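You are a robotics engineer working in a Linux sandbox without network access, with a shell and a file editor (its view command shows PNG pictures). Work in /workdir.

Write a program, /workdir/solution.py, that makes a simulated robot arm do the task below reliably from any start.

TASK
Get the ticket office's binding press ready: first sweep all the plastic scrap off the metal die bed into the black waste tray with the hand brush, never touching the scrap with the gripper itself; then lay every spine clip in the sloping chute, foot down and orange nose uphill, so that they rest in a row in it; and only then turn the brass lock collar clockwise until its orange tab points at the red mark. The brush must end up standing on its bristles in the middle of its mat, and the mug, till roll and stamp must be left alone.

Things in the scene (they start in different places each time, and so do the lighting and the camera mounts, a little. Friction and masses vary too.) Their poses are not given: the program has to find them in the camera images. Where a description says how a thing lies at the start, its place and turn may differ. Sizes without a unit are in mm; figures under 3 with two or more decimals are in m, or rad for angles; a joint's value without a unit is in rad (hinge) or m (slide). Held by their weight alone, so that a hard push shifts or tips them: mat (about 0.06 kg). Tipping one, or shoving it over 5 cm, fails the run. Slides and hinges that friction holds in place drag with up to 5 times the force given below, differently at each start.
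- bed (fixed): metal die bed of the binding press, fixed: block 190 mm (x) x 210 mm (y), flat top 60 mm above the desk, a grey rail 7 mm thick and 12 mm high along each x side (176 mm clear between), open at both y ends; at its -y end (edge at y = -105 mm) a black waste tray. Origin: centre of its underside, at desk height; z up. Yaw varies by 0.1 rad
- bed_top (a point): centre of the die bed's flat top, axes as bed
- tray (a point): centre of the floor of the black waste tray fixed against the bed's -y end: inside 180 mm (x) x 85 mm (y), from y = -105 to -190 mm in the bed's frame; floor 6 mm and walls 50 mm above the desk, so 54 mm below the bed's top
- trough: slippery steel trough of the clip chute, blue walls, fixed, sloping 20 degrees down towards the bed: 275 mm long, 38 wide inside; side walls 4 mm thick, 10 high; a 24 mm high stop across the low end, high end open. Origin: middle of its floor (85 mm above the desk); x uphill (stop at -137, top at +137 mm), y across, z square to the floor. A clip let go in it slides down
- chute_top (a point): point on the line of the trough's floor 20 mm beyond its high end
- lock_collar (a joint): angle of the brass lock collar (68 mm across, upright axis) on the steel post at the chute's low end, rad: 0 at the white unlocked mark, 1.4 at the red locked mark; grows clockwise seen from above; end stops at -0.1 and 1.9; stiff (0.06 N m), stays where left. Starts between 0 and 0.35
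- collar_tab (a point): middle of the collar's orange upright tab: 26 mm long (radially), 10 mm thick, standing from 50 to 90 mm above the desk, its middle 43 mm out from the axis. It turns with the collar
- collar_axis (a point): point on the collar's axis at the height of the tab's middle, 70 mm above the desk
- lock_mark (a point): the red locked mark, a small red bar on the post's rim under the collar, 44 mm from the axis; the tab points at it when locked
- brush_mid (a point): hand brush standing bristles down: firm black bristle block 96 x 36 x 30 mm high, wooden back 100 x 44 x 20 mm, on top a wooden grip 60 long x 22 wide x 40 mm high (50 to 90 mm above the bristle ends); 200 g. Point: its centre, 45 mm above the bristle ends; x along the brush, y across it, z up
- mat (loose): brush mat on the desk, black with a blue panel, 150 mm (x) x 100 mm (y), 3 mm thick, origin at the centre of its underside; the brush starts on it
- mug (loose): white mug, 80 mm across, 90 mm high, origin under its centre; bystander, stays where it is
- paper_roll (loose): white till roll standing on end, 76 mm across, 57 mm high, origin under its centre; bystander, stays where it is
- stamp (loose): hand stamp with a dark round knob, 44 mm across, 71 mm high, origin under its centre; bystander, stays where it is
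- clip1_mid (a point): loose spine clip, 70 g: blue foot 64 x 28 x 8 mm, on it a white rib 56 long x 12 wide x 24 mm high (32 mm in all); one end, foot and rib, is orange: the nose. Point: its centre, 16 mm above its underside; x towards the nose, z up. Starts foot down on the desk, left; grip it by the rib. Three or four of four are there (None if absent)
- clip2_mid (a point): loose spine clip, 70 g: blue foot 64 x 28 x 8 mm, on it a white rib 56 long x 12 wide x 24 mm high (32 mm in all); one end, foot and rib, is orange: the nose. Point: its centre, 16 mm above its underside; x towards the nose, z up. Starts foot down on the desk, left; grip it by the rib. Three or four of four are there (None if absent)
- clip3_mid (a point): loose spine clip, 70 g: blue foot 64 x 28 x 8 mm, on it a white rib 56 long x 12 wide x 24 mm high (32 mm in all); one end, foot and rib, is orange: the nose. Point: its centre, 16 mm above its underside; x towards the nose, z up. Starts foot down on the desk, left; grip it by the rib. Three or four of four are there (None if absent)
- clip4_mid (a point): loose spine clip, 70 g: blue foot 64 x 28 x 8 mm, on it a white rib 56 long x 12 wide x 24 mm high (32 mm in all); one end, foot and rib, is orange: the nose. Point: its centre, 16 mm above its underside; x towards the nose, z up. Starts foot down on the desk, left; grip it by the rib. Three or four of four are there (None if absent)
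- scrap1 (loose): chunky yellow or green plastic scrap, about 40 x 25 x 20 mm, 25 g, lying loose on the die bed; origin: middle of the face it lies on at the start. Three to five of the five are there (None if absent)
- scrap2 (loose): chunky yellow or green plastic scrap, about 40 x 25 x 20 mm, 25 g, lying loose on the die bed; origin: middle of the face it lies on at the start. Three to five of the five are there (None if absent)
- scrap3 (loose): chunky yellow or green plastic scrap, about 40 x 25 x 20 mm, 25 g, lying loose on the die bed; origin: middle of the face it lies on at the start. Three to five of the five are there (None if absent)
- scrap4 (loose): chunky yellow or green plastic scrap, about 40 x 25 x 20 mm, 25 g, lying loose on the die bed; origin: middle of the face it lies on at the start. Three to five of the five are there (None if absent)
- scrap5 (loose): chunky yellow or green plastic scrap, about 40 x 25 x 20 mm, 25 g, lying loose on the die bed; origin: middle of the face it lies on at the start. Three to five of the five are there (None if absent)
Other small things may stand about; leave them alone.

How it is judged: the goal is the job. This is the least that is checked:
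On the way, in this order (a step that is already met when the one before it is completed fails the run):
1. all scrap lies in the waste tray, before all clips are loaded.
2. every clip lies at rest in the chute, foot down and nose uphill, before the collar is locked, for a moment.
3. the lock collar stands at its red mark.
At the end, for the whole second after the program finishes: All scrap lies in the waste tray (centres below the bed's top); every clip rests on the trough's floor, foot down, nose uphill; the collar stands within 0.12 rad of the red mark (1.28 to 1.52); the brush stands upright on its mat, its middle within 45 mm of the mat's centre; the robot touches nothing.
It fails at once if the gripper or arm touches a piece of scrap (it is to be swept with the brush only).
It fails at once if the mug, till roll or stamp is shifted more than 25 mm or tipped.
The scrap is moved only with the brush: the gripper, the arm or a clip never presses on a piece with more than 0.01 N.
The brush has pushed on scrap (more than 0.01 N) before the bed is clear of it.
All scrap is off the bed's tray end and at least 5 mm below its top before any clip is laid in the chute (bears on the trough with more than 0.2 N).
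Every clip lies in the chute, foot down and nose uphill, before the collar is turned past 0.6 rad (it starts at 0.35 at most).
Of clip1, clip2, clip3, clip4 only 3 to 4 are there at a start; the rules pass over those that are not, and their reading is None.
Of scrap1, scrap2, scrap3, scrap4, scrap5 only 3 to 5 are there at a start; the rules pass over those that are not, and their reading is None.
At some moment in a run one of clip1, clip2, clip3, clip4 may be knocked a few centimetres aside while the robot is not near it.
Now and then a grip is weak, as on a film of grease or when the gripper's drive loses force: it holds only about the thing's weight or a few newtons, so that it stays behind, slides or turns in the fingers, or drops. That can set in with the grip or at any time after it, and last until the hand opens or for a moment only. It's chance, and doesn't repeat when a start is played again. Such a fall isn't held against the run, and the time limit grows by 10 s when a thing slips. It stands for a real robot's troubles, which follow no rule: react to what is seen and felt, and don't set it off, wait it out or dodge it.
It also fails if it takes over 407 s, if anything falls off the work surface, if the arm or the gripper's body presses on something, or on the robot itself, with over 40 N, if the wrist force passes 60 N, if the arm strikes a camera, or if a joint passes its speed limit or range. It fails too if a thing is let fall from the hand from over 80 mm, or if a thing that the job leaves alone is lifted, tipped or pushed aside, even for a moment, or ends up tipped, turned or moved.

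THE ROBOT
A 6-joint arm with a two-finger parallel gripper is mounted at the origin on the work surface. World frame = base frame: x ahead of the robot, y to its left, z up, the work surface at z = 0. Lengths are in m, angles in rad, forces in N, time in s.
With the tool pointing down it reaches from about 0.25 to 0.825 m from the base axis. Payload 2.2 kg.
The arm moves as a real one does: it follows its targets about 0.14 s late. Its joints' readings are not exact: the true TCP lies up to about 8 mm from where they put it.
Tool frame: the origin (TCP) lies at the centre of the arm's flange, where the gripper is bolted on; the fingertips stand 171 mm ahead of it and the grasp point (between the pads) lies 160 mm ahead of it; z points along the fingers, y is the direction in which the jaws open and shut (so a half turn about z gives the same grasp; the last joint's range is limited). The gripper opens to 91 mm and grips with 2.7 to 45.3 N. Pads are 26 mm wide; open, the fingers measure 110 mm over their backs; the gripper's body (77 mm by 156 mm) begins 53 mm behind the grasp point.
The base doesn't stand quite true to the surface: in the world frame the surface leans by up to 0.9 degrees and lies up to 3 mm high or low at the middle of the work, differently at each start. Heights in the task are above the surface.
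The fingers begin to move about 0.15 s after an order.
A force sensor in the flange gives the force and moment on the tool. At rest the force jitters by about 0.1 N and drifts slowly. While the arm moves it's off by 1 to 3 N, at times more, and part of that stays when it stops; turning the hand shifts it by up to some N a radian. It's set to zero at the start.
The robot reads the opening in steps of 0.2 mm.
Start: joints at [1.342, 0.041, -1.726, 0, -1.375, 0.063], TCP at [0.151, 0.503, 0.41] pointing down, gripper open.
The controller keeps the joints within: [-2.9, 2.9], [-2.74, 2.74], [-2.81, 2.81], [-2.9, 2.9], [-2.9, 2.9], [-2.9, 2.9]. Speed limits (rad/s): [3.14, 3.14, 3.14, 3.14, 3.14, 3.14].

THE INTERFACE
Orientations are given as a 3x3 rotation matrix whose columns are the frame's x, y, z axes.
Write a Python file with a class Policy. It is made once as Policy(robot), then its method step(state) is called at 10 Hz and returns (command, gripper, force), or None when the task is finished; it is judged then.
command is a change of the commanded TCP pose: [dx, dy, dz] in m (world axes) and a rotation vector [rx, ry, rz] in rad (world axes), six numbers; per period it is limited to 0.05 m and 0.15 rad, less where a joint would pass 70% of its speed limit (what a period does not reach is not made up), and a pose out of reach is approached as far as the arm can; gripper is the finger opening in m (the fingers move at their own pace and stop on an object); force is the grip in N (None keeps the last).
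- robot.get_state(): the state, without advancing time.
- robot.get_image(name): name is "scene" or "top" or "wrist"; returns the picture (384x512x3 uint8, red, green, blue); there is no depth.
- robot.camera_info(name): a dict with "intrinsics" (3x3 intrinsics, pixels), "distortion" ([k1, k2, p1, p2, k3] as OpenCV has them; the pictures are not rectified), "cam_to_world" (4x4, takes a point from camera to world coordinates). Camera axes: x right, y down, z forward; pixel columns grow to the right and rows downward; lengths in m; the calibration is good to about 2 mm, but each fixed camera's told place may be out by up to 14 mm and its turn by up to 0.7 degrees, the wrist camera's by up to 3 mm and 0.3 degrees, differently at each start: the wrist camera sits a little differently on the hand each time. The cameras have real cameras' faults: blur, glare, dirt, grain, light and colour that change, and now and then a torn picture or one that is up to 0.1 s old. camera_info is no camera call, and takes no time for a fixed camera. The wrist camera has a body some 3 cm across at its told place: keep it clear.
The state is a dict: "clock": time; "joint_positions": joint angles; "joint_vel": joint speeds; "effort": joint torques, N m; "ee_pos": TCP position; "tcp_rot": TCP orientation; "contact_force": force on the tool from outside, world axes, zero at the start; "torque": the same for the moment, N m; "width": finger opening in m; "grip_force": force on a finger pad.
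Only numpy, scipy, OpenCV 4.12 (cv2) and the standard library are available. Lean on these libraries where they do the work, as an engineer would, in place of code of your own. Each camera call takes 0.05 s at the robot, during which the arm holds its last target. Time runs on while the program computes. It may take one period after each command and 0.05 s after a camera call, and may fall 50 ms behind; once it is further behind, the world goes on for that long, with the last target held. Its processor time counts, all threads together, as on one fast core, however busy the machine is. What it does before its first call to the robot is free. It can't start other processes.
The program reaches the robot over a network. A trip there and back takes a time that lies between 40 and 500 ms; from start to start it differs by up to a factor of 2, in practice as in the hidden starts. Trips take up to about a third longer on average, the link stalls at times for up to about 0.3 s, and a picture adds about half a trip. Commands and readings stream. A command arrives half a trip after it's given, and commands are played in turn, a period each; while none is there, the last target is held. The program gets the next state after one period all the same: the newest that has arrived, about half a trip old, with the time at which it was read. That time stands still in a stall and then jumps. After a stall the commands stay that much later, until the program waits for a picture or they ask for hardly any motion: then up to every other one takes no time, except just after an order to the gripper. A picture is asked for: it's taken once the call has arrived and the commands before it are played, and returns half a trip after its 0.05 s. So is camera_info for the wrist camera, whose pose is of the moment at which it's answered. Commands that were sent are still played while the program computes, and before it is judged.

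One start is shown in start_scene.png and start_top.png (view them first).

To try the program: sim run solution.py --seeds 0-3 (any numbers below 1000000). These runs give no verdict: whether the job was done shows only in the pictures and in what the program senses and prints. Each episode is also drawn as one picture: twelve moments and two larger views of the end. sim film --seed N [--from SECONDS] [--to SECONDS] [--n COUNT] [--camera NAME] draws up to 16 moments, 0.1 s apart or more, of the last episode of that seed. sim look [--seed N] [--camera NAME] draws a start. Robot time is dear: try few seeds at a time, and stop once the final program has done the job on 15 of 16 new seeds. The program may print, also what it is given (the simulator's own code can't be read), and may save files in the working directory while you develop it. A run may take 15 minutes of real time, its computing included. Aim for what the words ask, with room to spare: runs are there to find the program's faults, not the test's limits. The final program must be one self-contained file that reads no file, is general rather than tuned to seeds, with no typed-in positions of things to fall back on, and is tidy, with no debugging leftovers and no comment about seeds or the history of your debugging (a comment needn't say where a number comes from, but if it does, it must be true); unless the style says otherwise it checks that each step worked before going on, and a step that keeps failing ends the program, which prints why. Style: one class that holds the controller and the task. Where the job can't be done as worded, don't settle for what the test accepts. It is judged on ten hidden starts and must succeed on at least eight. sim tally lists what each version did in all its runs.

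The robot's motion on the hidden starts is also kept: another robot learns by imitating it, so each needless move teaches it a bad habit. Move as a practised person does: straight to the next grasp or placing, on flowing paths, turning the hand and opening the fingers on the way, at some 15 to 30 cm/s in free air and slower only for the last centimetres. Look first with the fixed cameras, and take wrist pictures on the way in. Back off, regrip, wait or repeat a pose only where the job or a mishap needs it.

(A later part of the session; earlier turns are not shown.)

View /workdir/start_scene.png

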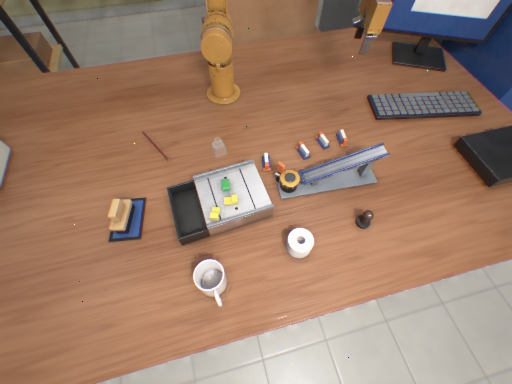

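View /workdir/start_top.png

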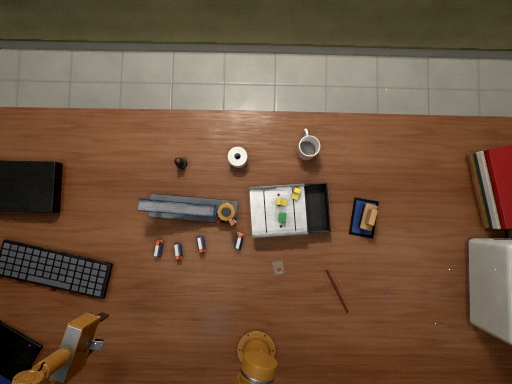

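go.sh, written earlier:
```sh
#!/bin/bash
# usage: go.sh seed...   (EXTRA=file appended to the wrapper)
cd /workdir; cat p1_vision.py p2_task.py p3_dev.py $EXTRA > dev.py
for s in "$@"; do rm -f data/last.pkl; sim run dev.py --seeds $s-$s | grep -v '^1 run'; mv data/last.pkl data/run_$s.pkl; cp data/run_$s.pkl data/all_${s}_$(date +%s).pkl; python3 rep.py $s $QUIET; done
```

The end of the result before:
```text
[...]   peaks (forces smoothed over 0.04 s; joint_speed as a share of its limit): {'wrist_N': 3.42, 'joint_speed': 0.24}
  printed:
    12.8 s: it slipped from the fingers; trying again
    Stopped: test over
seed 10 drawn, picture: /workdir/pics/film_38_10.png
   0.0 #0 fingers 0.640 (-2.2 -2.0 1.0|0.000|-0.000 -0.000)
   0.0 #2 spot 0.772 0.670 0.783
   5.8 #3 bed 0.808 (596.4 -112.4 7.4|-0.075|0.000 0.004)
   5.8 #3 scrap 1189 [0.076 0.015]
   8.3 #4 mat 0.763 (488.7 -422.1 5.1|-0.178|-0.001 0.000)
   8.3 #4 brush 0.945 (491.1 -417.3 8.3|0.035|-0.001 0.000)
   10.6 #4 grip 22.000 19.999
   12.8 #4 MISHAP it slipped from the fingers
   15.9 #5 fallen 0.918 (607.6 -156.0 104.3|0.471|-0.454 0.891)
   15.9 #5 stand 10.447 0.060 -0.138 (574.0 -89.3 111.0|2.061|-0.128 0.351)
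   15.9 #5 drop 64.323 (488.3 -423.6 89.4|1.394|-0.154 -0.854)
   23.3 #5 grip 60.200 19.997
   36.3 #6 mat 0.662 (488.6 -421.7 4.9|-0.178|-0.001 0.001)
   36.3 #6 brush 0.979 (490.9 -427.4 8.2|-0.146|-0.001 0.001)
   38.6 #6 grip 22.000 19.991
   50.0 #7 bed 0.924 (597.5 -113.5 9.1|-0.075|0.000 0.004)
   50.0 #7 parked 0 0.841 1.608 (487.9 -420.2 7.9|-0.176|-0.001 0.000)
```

```bash
cd /workdir; cat p1_vision.py
```

```bash
cd /workdir; head -c 29000 p2_task.py
```

```bash
cd /workdir; tail -c +29001 p2_task.py; cat p3_dev.py go.sh dropbrush.txt
```

```text
"""Binding-press job: sweep the die bed, load the clip chute, lock the collar.

Every thing is described by a few coloured solids. A colour correlation finds it roughly in a
picture, and fitting its edges gives its pose. The fixed cameras say where to go; wrist pictures
taken on the way in give the millimetres. The task is a generator that yields once per period.
"""
from collections import deque
from types import SimpleNamespace

import cv2
import numpy as np
from scipy.ndimage import convolve1d, maximum_filter
from scipy.optimize import linear_sum_assignment
from scipy.spatial.distance import cdist
from scipy.spatial.transform import Rotation

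cv2.setNumThreads(1)

MM = 1e-3
PERIOD = 0.1
GRASP = 160 * MM                        # from the flange to the grasp point
DOWN = np.diag([1.0, -1.0, -1.0, 1.0])  # the tool's axes in an upright frame
HALF_TURN = np.diag([-1.0, -1.0, 1.0, 1.0])
UP = np.array([0.0, 0.0, 1.0])


# ------------------------------------------------------------------ poses

def frame(xyz=(0, 0, 0), yaw=0.0, tilt=(0, 0)):
    """4x4 pose: a turn about z, then a lean given as a horizontal rotation vector."""
    T = np.eye(4)
    T[:3, :3] = (Rotation.from_rotvec([tilt[0], tilt[1], 0]) * Rotation.from_rotvec([0, 0, yaw])).as_matrix()
    T[:3, 3] = xyz
    return T


def shift(x=0.0, y=0.0, z=0.0):
    T = np.eye(4)
    T[:3, 3] = x, y, z
    return T


def apply(T, points):
    return np.asarray(points) @ T[:3, :3].T + T[:3, 3]


def relative(base, T):
    return np.linalg.inv(base) @ T


def heading(T):
    return np.arctan2(T[1, 0], T[0, 0])


def wrap(angle):
    return (angle + np.pi) % (2 * np.pi) - np.pi


def coordinates(T):
    """The arguments of frame() that give T, with the yaw within half a turn of the arm's direction."""
    axis = np.cross(UP, T[:3, 2])
    tilt = axis[:2] / max(np.linalg.norm(axis), 1e-9) * lean(T)
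    azimuth = np.arctan2(T[1, 3], T[0, 3])
    return np.r_[T[:3, 3], azimuth + wrap(heading(relative(frame(tilt=tilt), T)) - azimuth), tilt]


def outward(T):
    """T, or T turned half round about its z axis: whichever has its x axis away from the robot."""
    return T if T[:2, 0] @ T[:2, 3] >= 0 else T @ HALF_TURN


def gap(A, B):
    """Horizontal distance between two poses."""
    return np.linalg.norm(A[:2, 3] - B[:2, 3])


def lean(T):
    return np.arccos(np.clip(T[2, 2], -1, 1))


# ------------------------------------------------------------------ models (sizes in mm)

def features(rgb):
    """Brightness, blueness and greenness, scaled so that their contrasts change little with exposure."""
    r, g, b = np.moveaxis(np.asarray(rgb, np.float32), -1, 0)
    level = (r + g + b) / 3 + 20
    return np.stack([0.6 * np.log(level), (b - r) / level, 1.5 * (g - (r + b) / 2) / level], -1)


DESK, BLUE, WHITE, ORANGE = (165, 118, 85), (65, 95, 165), (215, 215, 210), (215, 115, 60)
STEEL, GREY, DARK, BLACK = (190, 195, 195), (120, 130, 132), (65, 68, 70), (45, 45, 45)
WOOD, BRASS, RED, RUBBER = (205, 170, 120), (200, 165, 65), (190, 55, 60), (75, 65, 55)


def prism(outline, z, colour, T=np.eye(4), edged=True):
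    """Convex solid: a counter-clockwise outline raised between two heights and placed by T."""
    outline = np.asarray(outline, float) * MM
    n = len(outline)
    low, high = (apply(T, np.c_[outline, np.full(n, level * MM)]) for level in z)
    side = np.roll(outline, -1, 0) - outline
    side /= np.linalg.norm(side, axis=1, keepdims=True)
    normals = np.r_[np.c_[side[:, 1], -side[:, 0], np.zeros(n)], [-UP, UP]] @ T[:3, :3].T
    edges = [*zip(high, np.roll(high, -1, 0)), *zip(low, np.roll(low, -1, 0)), *(zip(low, high) if n == 4 else ())]
    return SimpleNamespace(normals=normals, offsets=np.sum(normals * np.r_[low, low[:1], high[:1]], 1),
                           corners=np.r_[low, high], edges=edges if edged else [], colour=features(colour))


def box(x, y, z, colour, **options):
    """Box between the given bounds; a single number stands for plus and minus that number."""
    (x0, x1), (y0, y1) = ((-v, v) if np.isscalar(v) else sorted(v) for v in (x, y))
    return prism([(x0, y0), (x1, y0), (x1, y1), (x0, y1)], z, colour, **options)


def disc(radius, z, colour, **options):
    angles = np.linspace(0, 2 * np.pi, 20, endpoint=False)
    return prism(radius * np.c_[np.cos(angles), np.sin(angles)], z, colour, **options)


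def model(solids, pitch, margin=12, ground=DESK, creases=False):
    """Solids with edge points `pitch` apart, seen with `margin` of plain ground around them.

    With `creases`, every edge counts, whatever the colours on its two sides.
    """
    points, tangents = [], []
    for a, b in (edge for solid in solids for edge in solid.edges):
        length = np.linalg.norm(b - a)
        n = round(length / (pitch * MM))
        points += [a + (b - a) * (i + 0.5) / n for i in range(n)]
        tangents += [(b - a) / length] * n
    return SimpleNamespace(solids=solids, points=np.array(points), tangents=np.array(tangents), margin=margin * MM,
                           corners=np.concatenate([solid.corners for solid in solids]), creases=creases,
                           colours=np.array([solid.colour for solid in solids] + [features(ground)]))


def brush_solids(**options):
    return [box(48, 18, (0, 30), BLACK, **options), box(50, 22, (30, 50), WOOD, **options),
            box(30, 11, (50, 90), WOOD, **options)]


def clip_solids(**options):
    return [box((-32, 21), 14, (0, 8), BLUE, **options), box((21, 32), 14, (0, 8), ORANGE, **options),
            box((-28, 14), 6, (8, 32), WHITE, **options), box((14, 28), 6, (8, 32), ORANGE, **options)]


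def hand_model(opening):
    """The fingers and what else of the gripper the wrist camera sees, in the tool frame."""
    across = np.eye(4)[[2, 0, 1, 3]]
    h = opening / MM / 2
    solids = [box(38.5, 78, (50, 67), RUBBER, edged=False)]
    for T in (np.eye(4), HALF_TURN):
        solids += [prism([(h + 3.7, 125), (h + 10.7, 125), (h + 9.3, 170.5), (h + 3.7, 170.5)], (-12.5, 12.5),
                         RUBBER, T=T @ across),
                   box(11.5, (h + 1, h + 3.7), (135, 170), RUBBER, T=T),
                   box(14, (h + 3, h + 45), (67, 116), RUBBER, T=T, edged=False)]
    return model(solids, 2)


# The chute's frame lies on the desk under the trough's middle, x towards its high end.
TROUGH = frame((0, 0, 85 * MM), tilt=(0, -np.radians(20)))
POST = shift(x=-176.5 * MM)
LOCKED = np.radians(54.8)               # direction of the red mark in the chute's frame
ON_MAT = shift(z=3 * MM)
BED_TOP, BED_EDGE, TRAY_FLOOR = 60 * MM, -105 * MM, 6 * MM
CLIP_LENGTH, STOP = 64 * MM, -137.5 * MM
CLIP_ON_SIDE = np.radians(108.4)        # roll of a clip that lies on the edges of its foot and rib

BED = model([box(88, 105, (0, 60), STEEL), box(94, (-194, -190), (0, 50), BLACK),
             box(94, (-194, -105), (0, 6), BLACK, edged=False), box(94, (-105.2, -105), (0, 59), BLACK, edged=False),
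             *(box((88 * s, 95 * s), 105, (0, 72), GREY) for s in (-1, 1)),
             *(box((90 * s, 94 * s), (-190, -105), (0, 50), BLACK) for s in (-1, 1)),
             *(box(80, (y - 2, y + 2), (60, 60.1), DARK) for y in (50, -60)),
             *(box((x - 4.5, x + 4.5), (-9.5, -0.5), (60, 60.1), DARK) for x in (-60, -20, 20, 60))], 6)
CHUTE = model([box(137.5, 19, (-2, 0), STEEL, T=TROUGH), box((-143, -137.5), 23, (-2, 24), BLUE, T=TROUGH),
                *(box(137.5, (19 * s, 23 * s), (-2, 10), BLUE, T=TROUGH) for s in (-1, 1)),
                box((-214, 134), 45, (0, 6), GREY), disc(32, (6, 48), DARK, T=POST, edged=False),
                disc(33.5, (49, 63), BRASS, T=POST), disc(18, (63, 63.3), DARK, T=POST)], 4)
CHUTE_RAISED = model([box((-143, 137.5), 23, (-2, 10), BLUE, T=TROUGH), box((-137.5, 137.5), 14, (0, 32), WHITE, T=TROUGH),
                      disc(34, (6, 63), BRASS, T=POST)], 100)
TAB = model([box((30, 56), 5, (50, 90), ORANGE), disc(33.5, (49, 63), BRASS, edged=False),
             disc(18, (63, 63.3), DARK, edged=False)], 2, margin=6)
MAT_SOLIDS = [box(75, 50, (0, 3), BLACK), box(65, 40, (3, 3.2), BLUE)]
MAT = model(MAT_SOLIDS, 4)
MAT_WITH_BRUSH = model(MAT_SOLIDS + brush_solids(T=ON_MAT, edged=False), 4)
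BRUSH = model(brush_solids(), 2, margin=10, ground=(55, 75, 125))
BRUSH_EDGES = model(brush_solids(), 3, margin=0, creases=True)
CLIP = model(clip_solids(), 2, margin=8)
LOADED_CLIP = model(clip_solids(), 2, margin=2, ground=GREY)


# ------------------------------------------------------------------ vision

def make_view(image, info, pose):
    """An undistorted picture, as colour features, with its camera's pose."""
    K = np.asarray(info["intrinsics"], float)
    maps = cv2.initUndistortRectifyMap(K, np.asarray(info["distortion"], float), None, K,
                                       image.shape[1::-1], cv2.CV_32FC1)
    rgb = cv2.remap(image, *maps, cv2.INTER_LINEAR, borderMode=cv2.BORDER_REPLICATE)
    return SimpleNamespace(K=K, pose=pose, eye=pose[:3, 3], to_camera=np.linalg.inv(pose), rgb=rgb,
                           features=features(cv2.GaussianBlur(rgb.astype(np.float32), (0, 0), 0.7)),
                           valid=cv2.remap(np.ones(image.shape[:2], np.uint8), *maps, cv2.INTER_NEAREST))


def without(view, thing, T, border=5):
    """The view less the part that a thing at T covers."""
    covered = np.zeros_like(view.valid)
    for solid in thing.solids:
        corners = np.clip(project(view, apply(T, solid.corners)), -5000, 5000)
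        cv2.fillConvexPoly(covered, cv2.convexHull(corners.round().astype(np.int32)), 1)
    covered = cv2.dilate(covered, np.ones((border, border), np.uint8))
    return SimpleNamespace(**{**vars(view), "valid": view.valid * (1 - covered)})


def project(view, points):
    p = apply(view.to_camera, points) @ view.K.T
    return p[..., :2] / np.maximum(p[..., 2:], 1e-3)


def rays(view, pixels):
    return np.c_[pixels, np.ones(len(pixels))] @ (view.pose[:3, :3] @ np.linalg.inv(view.K)).T


def pixels_per_metre(view, T):
    return view.K[0, 0] / np.linalg.norm(T[:3, 3] - view.eye)


def sample(view, pixels, source=None):
    """The features at a 2-D array of pixels, and which of these pixels are usable."""
    pixels = pixels.astype(np.float32)
    source = view.features if source is None else source
    return (cv2.remap(source, pixels, None, cv2.INTER_LINEAR, borderMode=cv2.BORDER_REPLICATE),
            cv2.remap(view.valid, pixels, None, cv2.INTER_NEAREST) > 0)


def plan_view(view, T, xs, ys):
    """A grid of points in the xy plane of T, with the features seen there and which are usable."""
    points = np.stack(np.meshgrid(xs, ys, [0.0]), -1)[:, :, 0]
    return points, *sample(view, project(view, apply(T, points)))


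def cast(view, thing, T, directions):
    """The nearest solid (-1 for none) along each ray from the camera, and how many ray lengths away it is."""
    eye, directions = apply(np.linalg.inv(T), view.eye), directions @ T[:3, :3]
    hit, depth = np.full(len(directions), -1), np.full(len(directions), np.inf)
    for i, solid in enumerate(thing.solids):
        slope = solid.normals @ directions.T + 1e-15
        t = (solid.offsets - solid.normals @ eye)[:, None] / slope
        enter = np.where(slope < 0, t, 0).max(0)
        nearer = (enter < np.where(slope > 0, t, np.inf).min(0)) & (enter < depth)
        hit[nearer], depth[nearer] = i, enter[nearer]
    return hit, depth


def template(view, thing, T, shifts, count):
    """`count` points spread over the thing at T and the ground around it.

    Returns the solid that each lies on (-1 for the ground), their pixels for each of `shifts`,
    and the area in pixels that each stands for.
    """
    corners = apply(T, thing.corners)
    centre, size, angle = cv2.minAreaRect(project(view, corners).astype(np.float32))
    size = np.array(size) + 2 * thing.margin * pixels_per_metre(view, T)
    i = np.arange(count)
    spread = (np.c_[(i + 0.5) / count, i * 0.618034 % 1] - 0.5) * size
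    directions = rays(view, centre + spread @ frame(yaw=np.radians(angle))[:2, :2].T)
    hit, depth = cast(view, thing, T, directions)
    depth = np.where(hit < 0, (corners[:, 2].min() - view.eye[2]) / directions[:, 2], depth)
    A = view.K @ view.to_camera[:3, :3]
    p = np.float32(A @ (directions.T * depth))[:, None] + np.float32(A @ np.transpose(shifts))[:, :, None]
    return hit, np.dstack([p[0] / p[2], p[1] / p[2]]), size.prod() / count


def correlate(view, thing, T, shifts=((0, 0, 0),), count=300, source=None):
    """Colour correlation of the picture with the thing at T, moved by each of `shifts`."""
    hit, pixels, _ = template(view, thing, T, shifts, count)
    expected = thing.colours[hit]
    seen, usable = sample(view, pixels, source)
    weight = usable.astype(np.float32)
    n = weight.sum(1) + 1e-6
    seen *= weight[..., None]
    flat = seen.reshape(len(n), -1)
    mean_seen, mean_expected = np.ones(count, np.float32) @ seen / n[:, None], weight @ expected / n[:, None]
    cross = flat @ expected.ravel() / n - np.sum(mean_seen * mean_expected, 1)
    var_seen = np.einsum("ij,ij->i", flat, flat) / n - np.sum(mean_seen ** 2, 1)
    var_expected = weight @ np.sum(expected ** 2, 1) / n - np.sum(mean_expected ** 2, 1)
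    score = cross / np.sqrt((np.abs(var_seen) + 0.003) * np.maximum(var_expected, 1e-3))
    return score * np.minimum(1, 2 * n / count)


def shift_grid(reach, step):
    """Horizontal shifts `step` apart, up to `reach` (x, y) from zero."""
    xs, ys = (np.arange(-int(r / step), int(r / step) + 1) * step for r in np.broadcast_to(reach, 2))
    return np.stack(np.meshgrid(xs, ys, [0.0]), -1).reshape(-1, 3)


def search(view, thing, T, reach, step, turns=(0,), count=300):
    """The best correlation and its pose within `reach` (x, y) of T, trying the given turns about the vertical."""
    shifts = shift_grid(reach, step)
    blurred = cv2.GaussianBlur(view.features, (0, 0), 0.35 * step * pixels_per_metre(view, T))
    best = (-1.0, T)
    for turn in turns:
        turned = T.copy()
        turned[:3, :3] = frame(yaw=turn)[:3, :3] @ T[:3, :3]
        scores = correlate(view, thing, turned, shifts, count, blurred)
        if scores.max() > best[0]:
            best = (scores.max(), shift(*shifts[scores.argmax()]) @ turned)
    return best


def outline(view, thing, T):
    """The thing's visible edge points between two colours, their image normals and their colour steps."""
    points = apply(T, thing.points)
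    pixels = project(view, points)
    along = project(view, points + MM * thing.tangents @ T[:3, :3].T) - pixels
    length = np.linalg.norm(along, axis=1)
    normals = along[:, ::-1] * (1, -1) / (length[:, None] + 1e-9)
    visible = (cast(view, thing, T, points - view.eye)[1] > 0.998) & sample(view, pixels[None])[1][0]
    visible &= length > 0.3 * np.median(length)
    pixels, normals = pixels[visible], normals[visible]
    if thing.creases:
        return thing.points[visible], normals, None
    sides = cast(view, thing, T, rays(view, np.r_[pixels + 0.8 * normals, pixels - 0.8 * normals]))[0]
    steps = np.subtract(*thing.colours[sides.reshape(2, -1)])
    size = np.linalg.norm(steps, axis=1)
    real = size > 0.1
    return thing.points[visible][real], normals[real], steps[real] / size[real, None]


def nearest_edges(view, pixels, normals, steps, reach):
    """How far along each normal the expected colour step lies, in pixels, and how clear it is (0 to 1)."""
    offsets = np.arange(-reach - 1, reach + 1.01, 0.5)
    seen, usable = sample(view, pixels[:, None] + offsets[:, None] * normals[:, None])
    change = (seen[:, 2:] - seen[:, :-2]) * usable[:, 1:-1, None]
    rise = np.linalg.norm(change, axis=2) if steps is None else np.einsum("ijk,ik->ij", change, steps)
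    before, here, after, offsets = rise[:, :-2], rise[:, 1:-1], rise[:, 2:], offsets[2:-2]
    peaks = here * ((here >= before) & (here > after))
    best = np.arange(len(pixels)), np.argmax(peaks * np.exp(-0.5 * (offsets / reach) ** 2), 1)
    fraction = (before - after)[best] / np.minimum((before - 2 * here + after)[best], -1e-6)
    return offsets[best[1]] + 0.25 * np.clip(fraction, -1, 1), np.clip(peaks[best] / 0.08, 0, 1)


def fit(view, thing, T, freedom, prior=None, reaches=(9, 6, 4, 3, 2, 2)):
    """Pull the thing's edges onto the picture's; return the share of them that agree, and the pose.

    `freedom` is how far the pose may be expected to lie from `prior`: shift and turn, in world axes.
    """
    prior, T, freedom = T if prior is None else prior, T.copy(), np.asarray(freedom, float)
    for stage, reach in enumerate(reaches):
        if stage % 3 == 0:
            local, normals, steps = outline(view, thing, T)
            if len(local) < 15:
                return 0.0, T
        points = apply(T, local)
        error, clarity = nearest_edges(view, project(view, points), normals, steps, reach)
        camera = apply(view.to_camera, points)
        pull = normals * np.diag(view.K)[:2] / camera[:, 2:]
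        pull = np.c_[pull, -np.sum(pull * camera[:, :2], 1) / camera[:, 2]] @ view.to_camera[:3, :3]
        J = np.c_[pull, np.cross(points - T[:3, 3], pull)] * freedom
        strayed = np.r_[T[:3, 3] - prior[:3, 3], Rotation.from_matrix(T[:3, :3] @ prior[:3, :3].T).as_rotvec()]
        change = np.zeros(6)
        for _ in range(4):
            weight = 0.3 * clarity / (1 + ((error - J @ change) / (0.3 * reach)) ** 2)
            change = np.linalg.solve(J.T * weight @ J + np.eye(6), J.T @ (weight * error) - strayed / freedom)
        share = np.mean((np.abs(error - J @ change) < 1) & (clarity > 0.25))
        T[:3, 3] += (change * freedom)[:3]
        T[:3, :3] = Rotation.from_rotvec((change * freedom)[3:]).as_matrix() @ T[:3, :3]
    return share, T


def best_of(results):
    return max(results, key=lambda result: result[0])


def spot(views, thing, T, reach, step, turns):
    """Rough pose of a thing within `reach` of T: the place on which the fixed cameras agree best."""
    options = []
    for view in views:
        guess = search(view, thing, T, reach, step, count=200)[1]
        scores, poses = zip(*(search(v, thing, guess, 30 * MM, 6 * MM, turns, 200) for v in views))
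        mean = np.average([coordinates(pose) for pose in poses], 0, np.maximum(scores, 0.01) ** 4)
        options.append((np.mean(scores), frame(mean[:3], mean[3])))
    return best_of(options)


def measure(view, thing, T, turns):
    """Exact pose of a large thing on the desk that the fixed cameras put at T."""
    rough = search(view, thing, T, 40 * MM, 5 * MM, turns)[1]
    return best_of(fit(view, thing, shift(z=z) @ rough, (0.02, 0.02, 0.01, 0.008, 0.008, 0.1), prior=rough)
                   for z in (-8 * MM, 0, 8 * MM))


def resting(thing, roll):
    """Pose of a thing rolled about its long axis, lying on the plane z = 0 with its middle over the origin."""
    T = frame(tilt=(roll, 0))
    corners = apply(T, thing.corners)
    return shift(0, -(corners[:, 1].min() + corners[:, 1].max()) / 2, -corners[:, 2].min()) @ T


def slot(index):
    """Pose, in the chute's frame, of the clip with `index` others below it."""
    return TROUGH @ shift(x=STOP + CLIP_LENGTH * (index + 0.5))


def match_clip(view, thing, start, freedom, reaches=(5, 3, 3, 2, 2)):
    """Fit a clip; the score joins the agreement of its edges and of its colours."""
    share, pose = fit(view, thing, start, freedom, reaches=reaches)
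    return 0.6 * share + 0.4 * correlate(view, thing, pose)[0], pose


def find_clip(view, place):
    """Score and pose of the clip near a place on the desk: upright if that fits well, else as it has fallen."""
    options = []
    for roll in (0, CLIP_ON_SIDE, -CLIP_ON_SIDE, np.pi):
        rough = search(view, CLIP, place @ resting(CLIP, roll), 28 * MM if roll else 20 * MM, 4 * MM,
                       np.arange(20) * np.pi / 10, 150)[1]
        # The nose is much the colour of the desk, so either end may be it.
        for start in (rough, rough @ shift(x=-11 * MM) @ HALF_TURN):
            start = search(view, CLIP, start, 8 * MM, 2 * MM, (-0.1, 0, 0.1), 200)[1]
            options.append(match_clip(view, CLIP, start, (0.01, 0.01, 0.002, 0.003, 0.003, 0.2)))
        if roll == 0 and best_of(options)[0] > 0.7:
            break
    return best_of(options)


def find_clips(view, chute, near=None):
    """Poses of the clips on the desk about the chute; only those close to `near` if that is given."""
    step = 3 * MM
    view = without(view, CHUTE_RAISED, chute, 9)
    points, seen, usable = plan_view(without(view, CHUTE, chute, 9), chute @ shift(z=15 * MM),
                                     np.arange(-0.26, 0.27, step), np.arange(-0.15, 0.3, step))
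    if not usable.any():
        return []
    blue = np.where(usable, seen[..., 1] - np.median(seen[..., 1][usable]), 0)
    blob = cv2.GaussianBlur(blue, (0, 0), 10 * MM / step) - cv2.GaussianBlur(blue, (0, 0), 30 * MM / step)
    peaks = (blob == maximum_filter(blob, 11)) & (blob > 0.08)
    clips = []
    for point in points[peaks][np.argsort(-blob[peaks])][:7]:
        place = chute @ shift(*point)
        if near is None or gap(place, near) < 0.1:
            score, clip = find_clip(view, place)
            if score > 0.5 and all(gap(clip, other) > 20 * MM for other in clips):
                clips.append(clip)
    return clips


def count_row(view, chute):
    """How many clips lie in a row from the trough's stop, foot down and nose uphill."""
    for index in range(4):
        place = chute @ slot(index)
        score, clip = best_of(match_clip(view, LOADED_CLIP, place @ shift(y=y), (0.003, 0.003, 0.002, 0.01, 0.03, 0.05))
                              for y in (-4 * MM, 0, 4 * MM))
        offset = relative(place, clip)
        if score < 0.5 or lean(offset) > 0.15 or offset[2, 3] > 4 * MM:
            return index
    return 4


def find_stray_clip(view, chute, loaded):
    """Score and pose of a clip that lies in or on the trough anyhow, apart from the `loaded` good ones."""
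    across = [(0, y, 0) @ chute[:3, :3].T for y in np.arange(-20, 21, 4) * MM]
    shifts = [(chute @ TROUGH)[:3, 0] * x + y for x in np.arange(-40, 41, 4) * MM for y in across]
    guesses = []
    for index in range(min(loaded, 3), 4):
        for z in (0, 10 * MM, 32 * MM):
            for roll in (0, 0.45, -0.45, 1.7, -1.7, np.pi):
                for yaw in np.arange(12) * np.pi / 6 if z else (0, np.pi):
                    T = chute @ slot(index) @ frame((0, 0, z), yaw) @ resting(CLIP, roll)
                    scores = correlate(view, LOADED_CLIP, T, shifts, 150)
                    guesses.append((scores.max(), shift(*shifts[scores.argmax()]) @ T))
    return best_of(match_clip(view, LOADED_CLIP, T, (0.01, 0.01, 0.006, 0.2, 0.2, 0.2), (8, 6, 4, 3, 2, 2, 2))
                   for _, T in sorted(guesses, key=lambda guess: -guess[0])[:40])


def find_held_clip(view, hand, held):
    """Pose of the clip in the hand's frame, where it was at `held` unless it has slid or turned; None if not seen."""
    share, seen = best_of(fit(view, LOADED_CLIP, hand @ shift(x=x) @ held, (0.002, 0.002, 0.001, 0.01, 0.01, 0.01),
                              reaches=(4, 3, 2, 2)) for x in (-2 * MM, 0, 2 * MM))
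    if share < 0.6:
        slid_share, slid = best_of(fit(view, LOADED_CLIP, hand @ shift(z=-slide) @ frame(tilt=(0, pitch)) @ held,
                                       (0.003, 0.003, 0.003, 0.04, 0.04, 0.03), reaches=(7, 4, 3, 2, 2))
                                   for pitch in np.arange(-0.6, 0.61, 0.1) for slide in np.arange(0, 0.016, 0.005))
        if slid_share > max(share + 0.25, 0.5):
            return relative(hand, slid)
        if share < 0.3:
            return None
    return held @ shift(y=np.clip(relative(hand @ held, seen)[1, 3], -1.5 * MM, 1.5 * MM))


def find_scrap(view, bed):
    """Points (x, y in the bed's frame) of the yellow or green patches on the bed."""
    step = 2 * MM
    points, seen, usable = plan_view(view, bed @ shift(z=BED_TOP + 5 * MM),
                                     np.arange(-0.084, 0.085, step), np.arange(BED_EDGE, -BED_EDGE, step))
    coloured = usable & (seen[..., 2] - np.percentile(seen[..., 2][usable], 30) > 0.15)
    coloured = cv2.morphologyEx(coloured.astype(np.uint8), cv2.MORPH_OPEN, np.ones((4, 4), np.uint8))
    return points[coloured > 0][:, :2]


def find_standing_brush(view, mat):
    """Agreement of the edges, and the pose, of the brush standing on its mat."""
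    rough = search(view, BRUSH, mat @ ON_MAT, 25 * MM, 2.5 * MM, np.arange(-0.4, 0.41, 0.08))[1]
    return fit(view, BRUSH, rough, (0.01, 0.01, 0.0005, 0.001, 0.001, 0.2))


def brush_evidence(view, scenery):
    """For each pixel, how much better wood (channel 0) or bristle (channel 1) explains it than the scenery does."""
    rows, columns = view.valid[::4, ::4].shape
    directions = rays(view, 4 * np.mgrid[:columns, :rows].T.reshape(-1, 2) + 1.5)
    plain, desk = np.tile(features(DESK), (rows * columns, 1)), view.valid[::4, ::4].ravel() > 0
    for thing, T in scenery:
        hit = cast(view, thing, T, directions)[0]
        plain[hit >= 0], desk[hit >= 0] = thing.colours[hit[hit >= 0]], False
    plain = cv2.resize(plain.reshape(rows, columns, 3), view.valid.shape[::-1], interpolation=cv2.INTER_NEAREST)
    tint = np.median(view.features[::4, ::4].reshape(-1, 3)[desk], 0) - features(DESK)

    def misfit(colour):
        light = np.where(colour[..., 1:2] < -0.2, tint, tint * (1, 0.4, 0.4))   # greys show less of a colour cast
        return np.minimum(np.sum(((view.features - colour - light) * (0.5, 1, 1.5)) ** 2, -1), 0.09)
    return np.dstack([(misfit(plain) - misfit(features(colour))) * view.valid for colour in (WOOD, BLACK)])


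def find_fallen_brush(view, scenery, place, reach, heights):
    """Agreement of the edges, and the pose, of the brush lying any way up within `reach` of a place on the desk."""
    evidence = brush_evidence(view, scenery)

    def weigh(T, shifts):
        hit, pixels, area = template(view, BRUSH_EDGES, T, shifts, 120)
        seen = sample(view, pixels, evidence)[0]
        total = area * (seen[:, hit > 0, 0].sum(1) + seen[:, hit == 0, 1].sum(1))
        return total.max(), shift(*shifts[total.argmax()]) @ T

    wide, close = shift_grid(reach, 10 * MM), shift_grid(7.5 * MM, 2.5 * MM)
    guesses = [weigh(place @ frame((0, 0, z), yaw) @ resting(BRUSH_EDGES, roll), wide) for z in heights
               for yaw in np.arange(-1.2, 1.3, 0.3) for roll in np.radians(np.arange(-150, 181, 30))]
    results = []
    for _, T in sorted(guesses, key=lambda guess: -guess[0])[:30]:
        for turn in [*0.15 * np.eye(3), *0.07 * np.eye(3)]:
            T = best_of(weigh(T @ shift(z=45 * MM) @ frame(yaw=k * turn[2], tilt=k * turn[:2]) @ shift(z=-45 * MM), close)
                        for k in (-1, 0, 1))[1]
        share, T = fit(view, BRUSH_EDGES, T, (0.01, 0.01, 0.015, 0.1, 0.1, 0.1), reaches=(9, 7, 5, 4, 3, 2, 2))
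        results.append((share * weigh(T, np.zeros((1, 3)))[0], share, T))
    return best_of(results)[1:]


def find_tab(view, chute):
    """Agreement of the tab's edges, and the tab's direction in the chute's frame."""
    post = chute @ POST
    share, tab = best_of(fit(view, TAB, post @ frame(yaw=angle), (3e-4, 3e-4, 3e-4, 1e-3, 1e-3, 0.2), reaches=(5, 3, 2))
                         for angle in LOCKED + np.arange(-0.5, 1.55, 0.06))
    return share, heading(relative(post, tab))


# ------------------------------------------------------------------ room for the hand

def hand_shape(opening):
    """Points on the fingers, the gripper's body, the wrist camera and the wrist, in the hand's frame."""
    def block(xs, ys, zs):
        return np.stack(np.meshgrid(xs, ys, zs), -1).reshape(-1, 3)
    half = opening / MM / 2
    return MM * np.r_[block((-13, 0, 13), (-half - 10, -half, half, half + 10), (-11, 5, 20, 36)),
                      block(np.linspace(-38.5, 38.5, 8), np.linspace(-78, 78, 14), (53, 75, 100)),
                      block((67, 82, 97), (2, 17, 32), (126, 156)),
                      block((-45, 0, 45), (-45, 0, 45), (180, 230, 280))]


def clearance(hand, opening, obstacles, desk):
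    """How far the hand stays from the desk and from the obstacles, given as (model, pose)."""
    points = apply(hand, hand_shape(opening))
    room = apply(np.linalg.inv(desk), points)[:, 2].min()
    for thing, T in obstacles:
        local = apply(np.linalg.inv(T), points)
        room = min(room, *((local @ solid.normals.T - solid.offsets).max(1).min() for solid in thing.solids))
    return room


def handholds(kind, T):
    """Ways to take a fallen thing at T, best first: (hand pose in its frame, width, its roll when let go).

    Taken by its ends it can be turned most of the way upright. Failing that it is taken across,
    so that it can at least be brought into the open.
    """
    roll = np.arctan2(T[2, 1], T[2, 2])
    side = 1 if roll > 0 else -1
    for camera_side, last_lean in ((-side, 1.05), (side, 0.87)):
        for first_lean in (0.38, 0.52, 0.2, 0):
            turn = max(abs(roll) - first_lean, 0)
            hand = frame((0, 0, kind.end_height), camera_side * np.pi / 2, (-side * turn, 0)) @ shift(z=7 * MM)
            yield hand, kind.end_width, side * max(turn - last_lean, 0)
    quarters = round(abs(roll) / (np.pi / 2))
    if quarters in kind.across:
        height, width = kind.across[quarters]
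        upright = np.clip(abs(roll), quarters * np.pi / 2 - 0.3, quarters * np.pi / 2 + 0.3)
        for turn in (quarters * np.pi / 2, upright):
            for rise in (0, 6 * MM):
                hand = frame((0, 0, height), 0, (-side * turn, 0)) @ shift(z=rise)
                yield relative(T, outward(T @ hand)), width, side * max(turn - 0.35, 0)


def roomiest(options, room, enough=4 * MM):
    """The first option with enough room, or else the one with the most."""
    return max(options, key=lambda option: min(room(option), enough))
```

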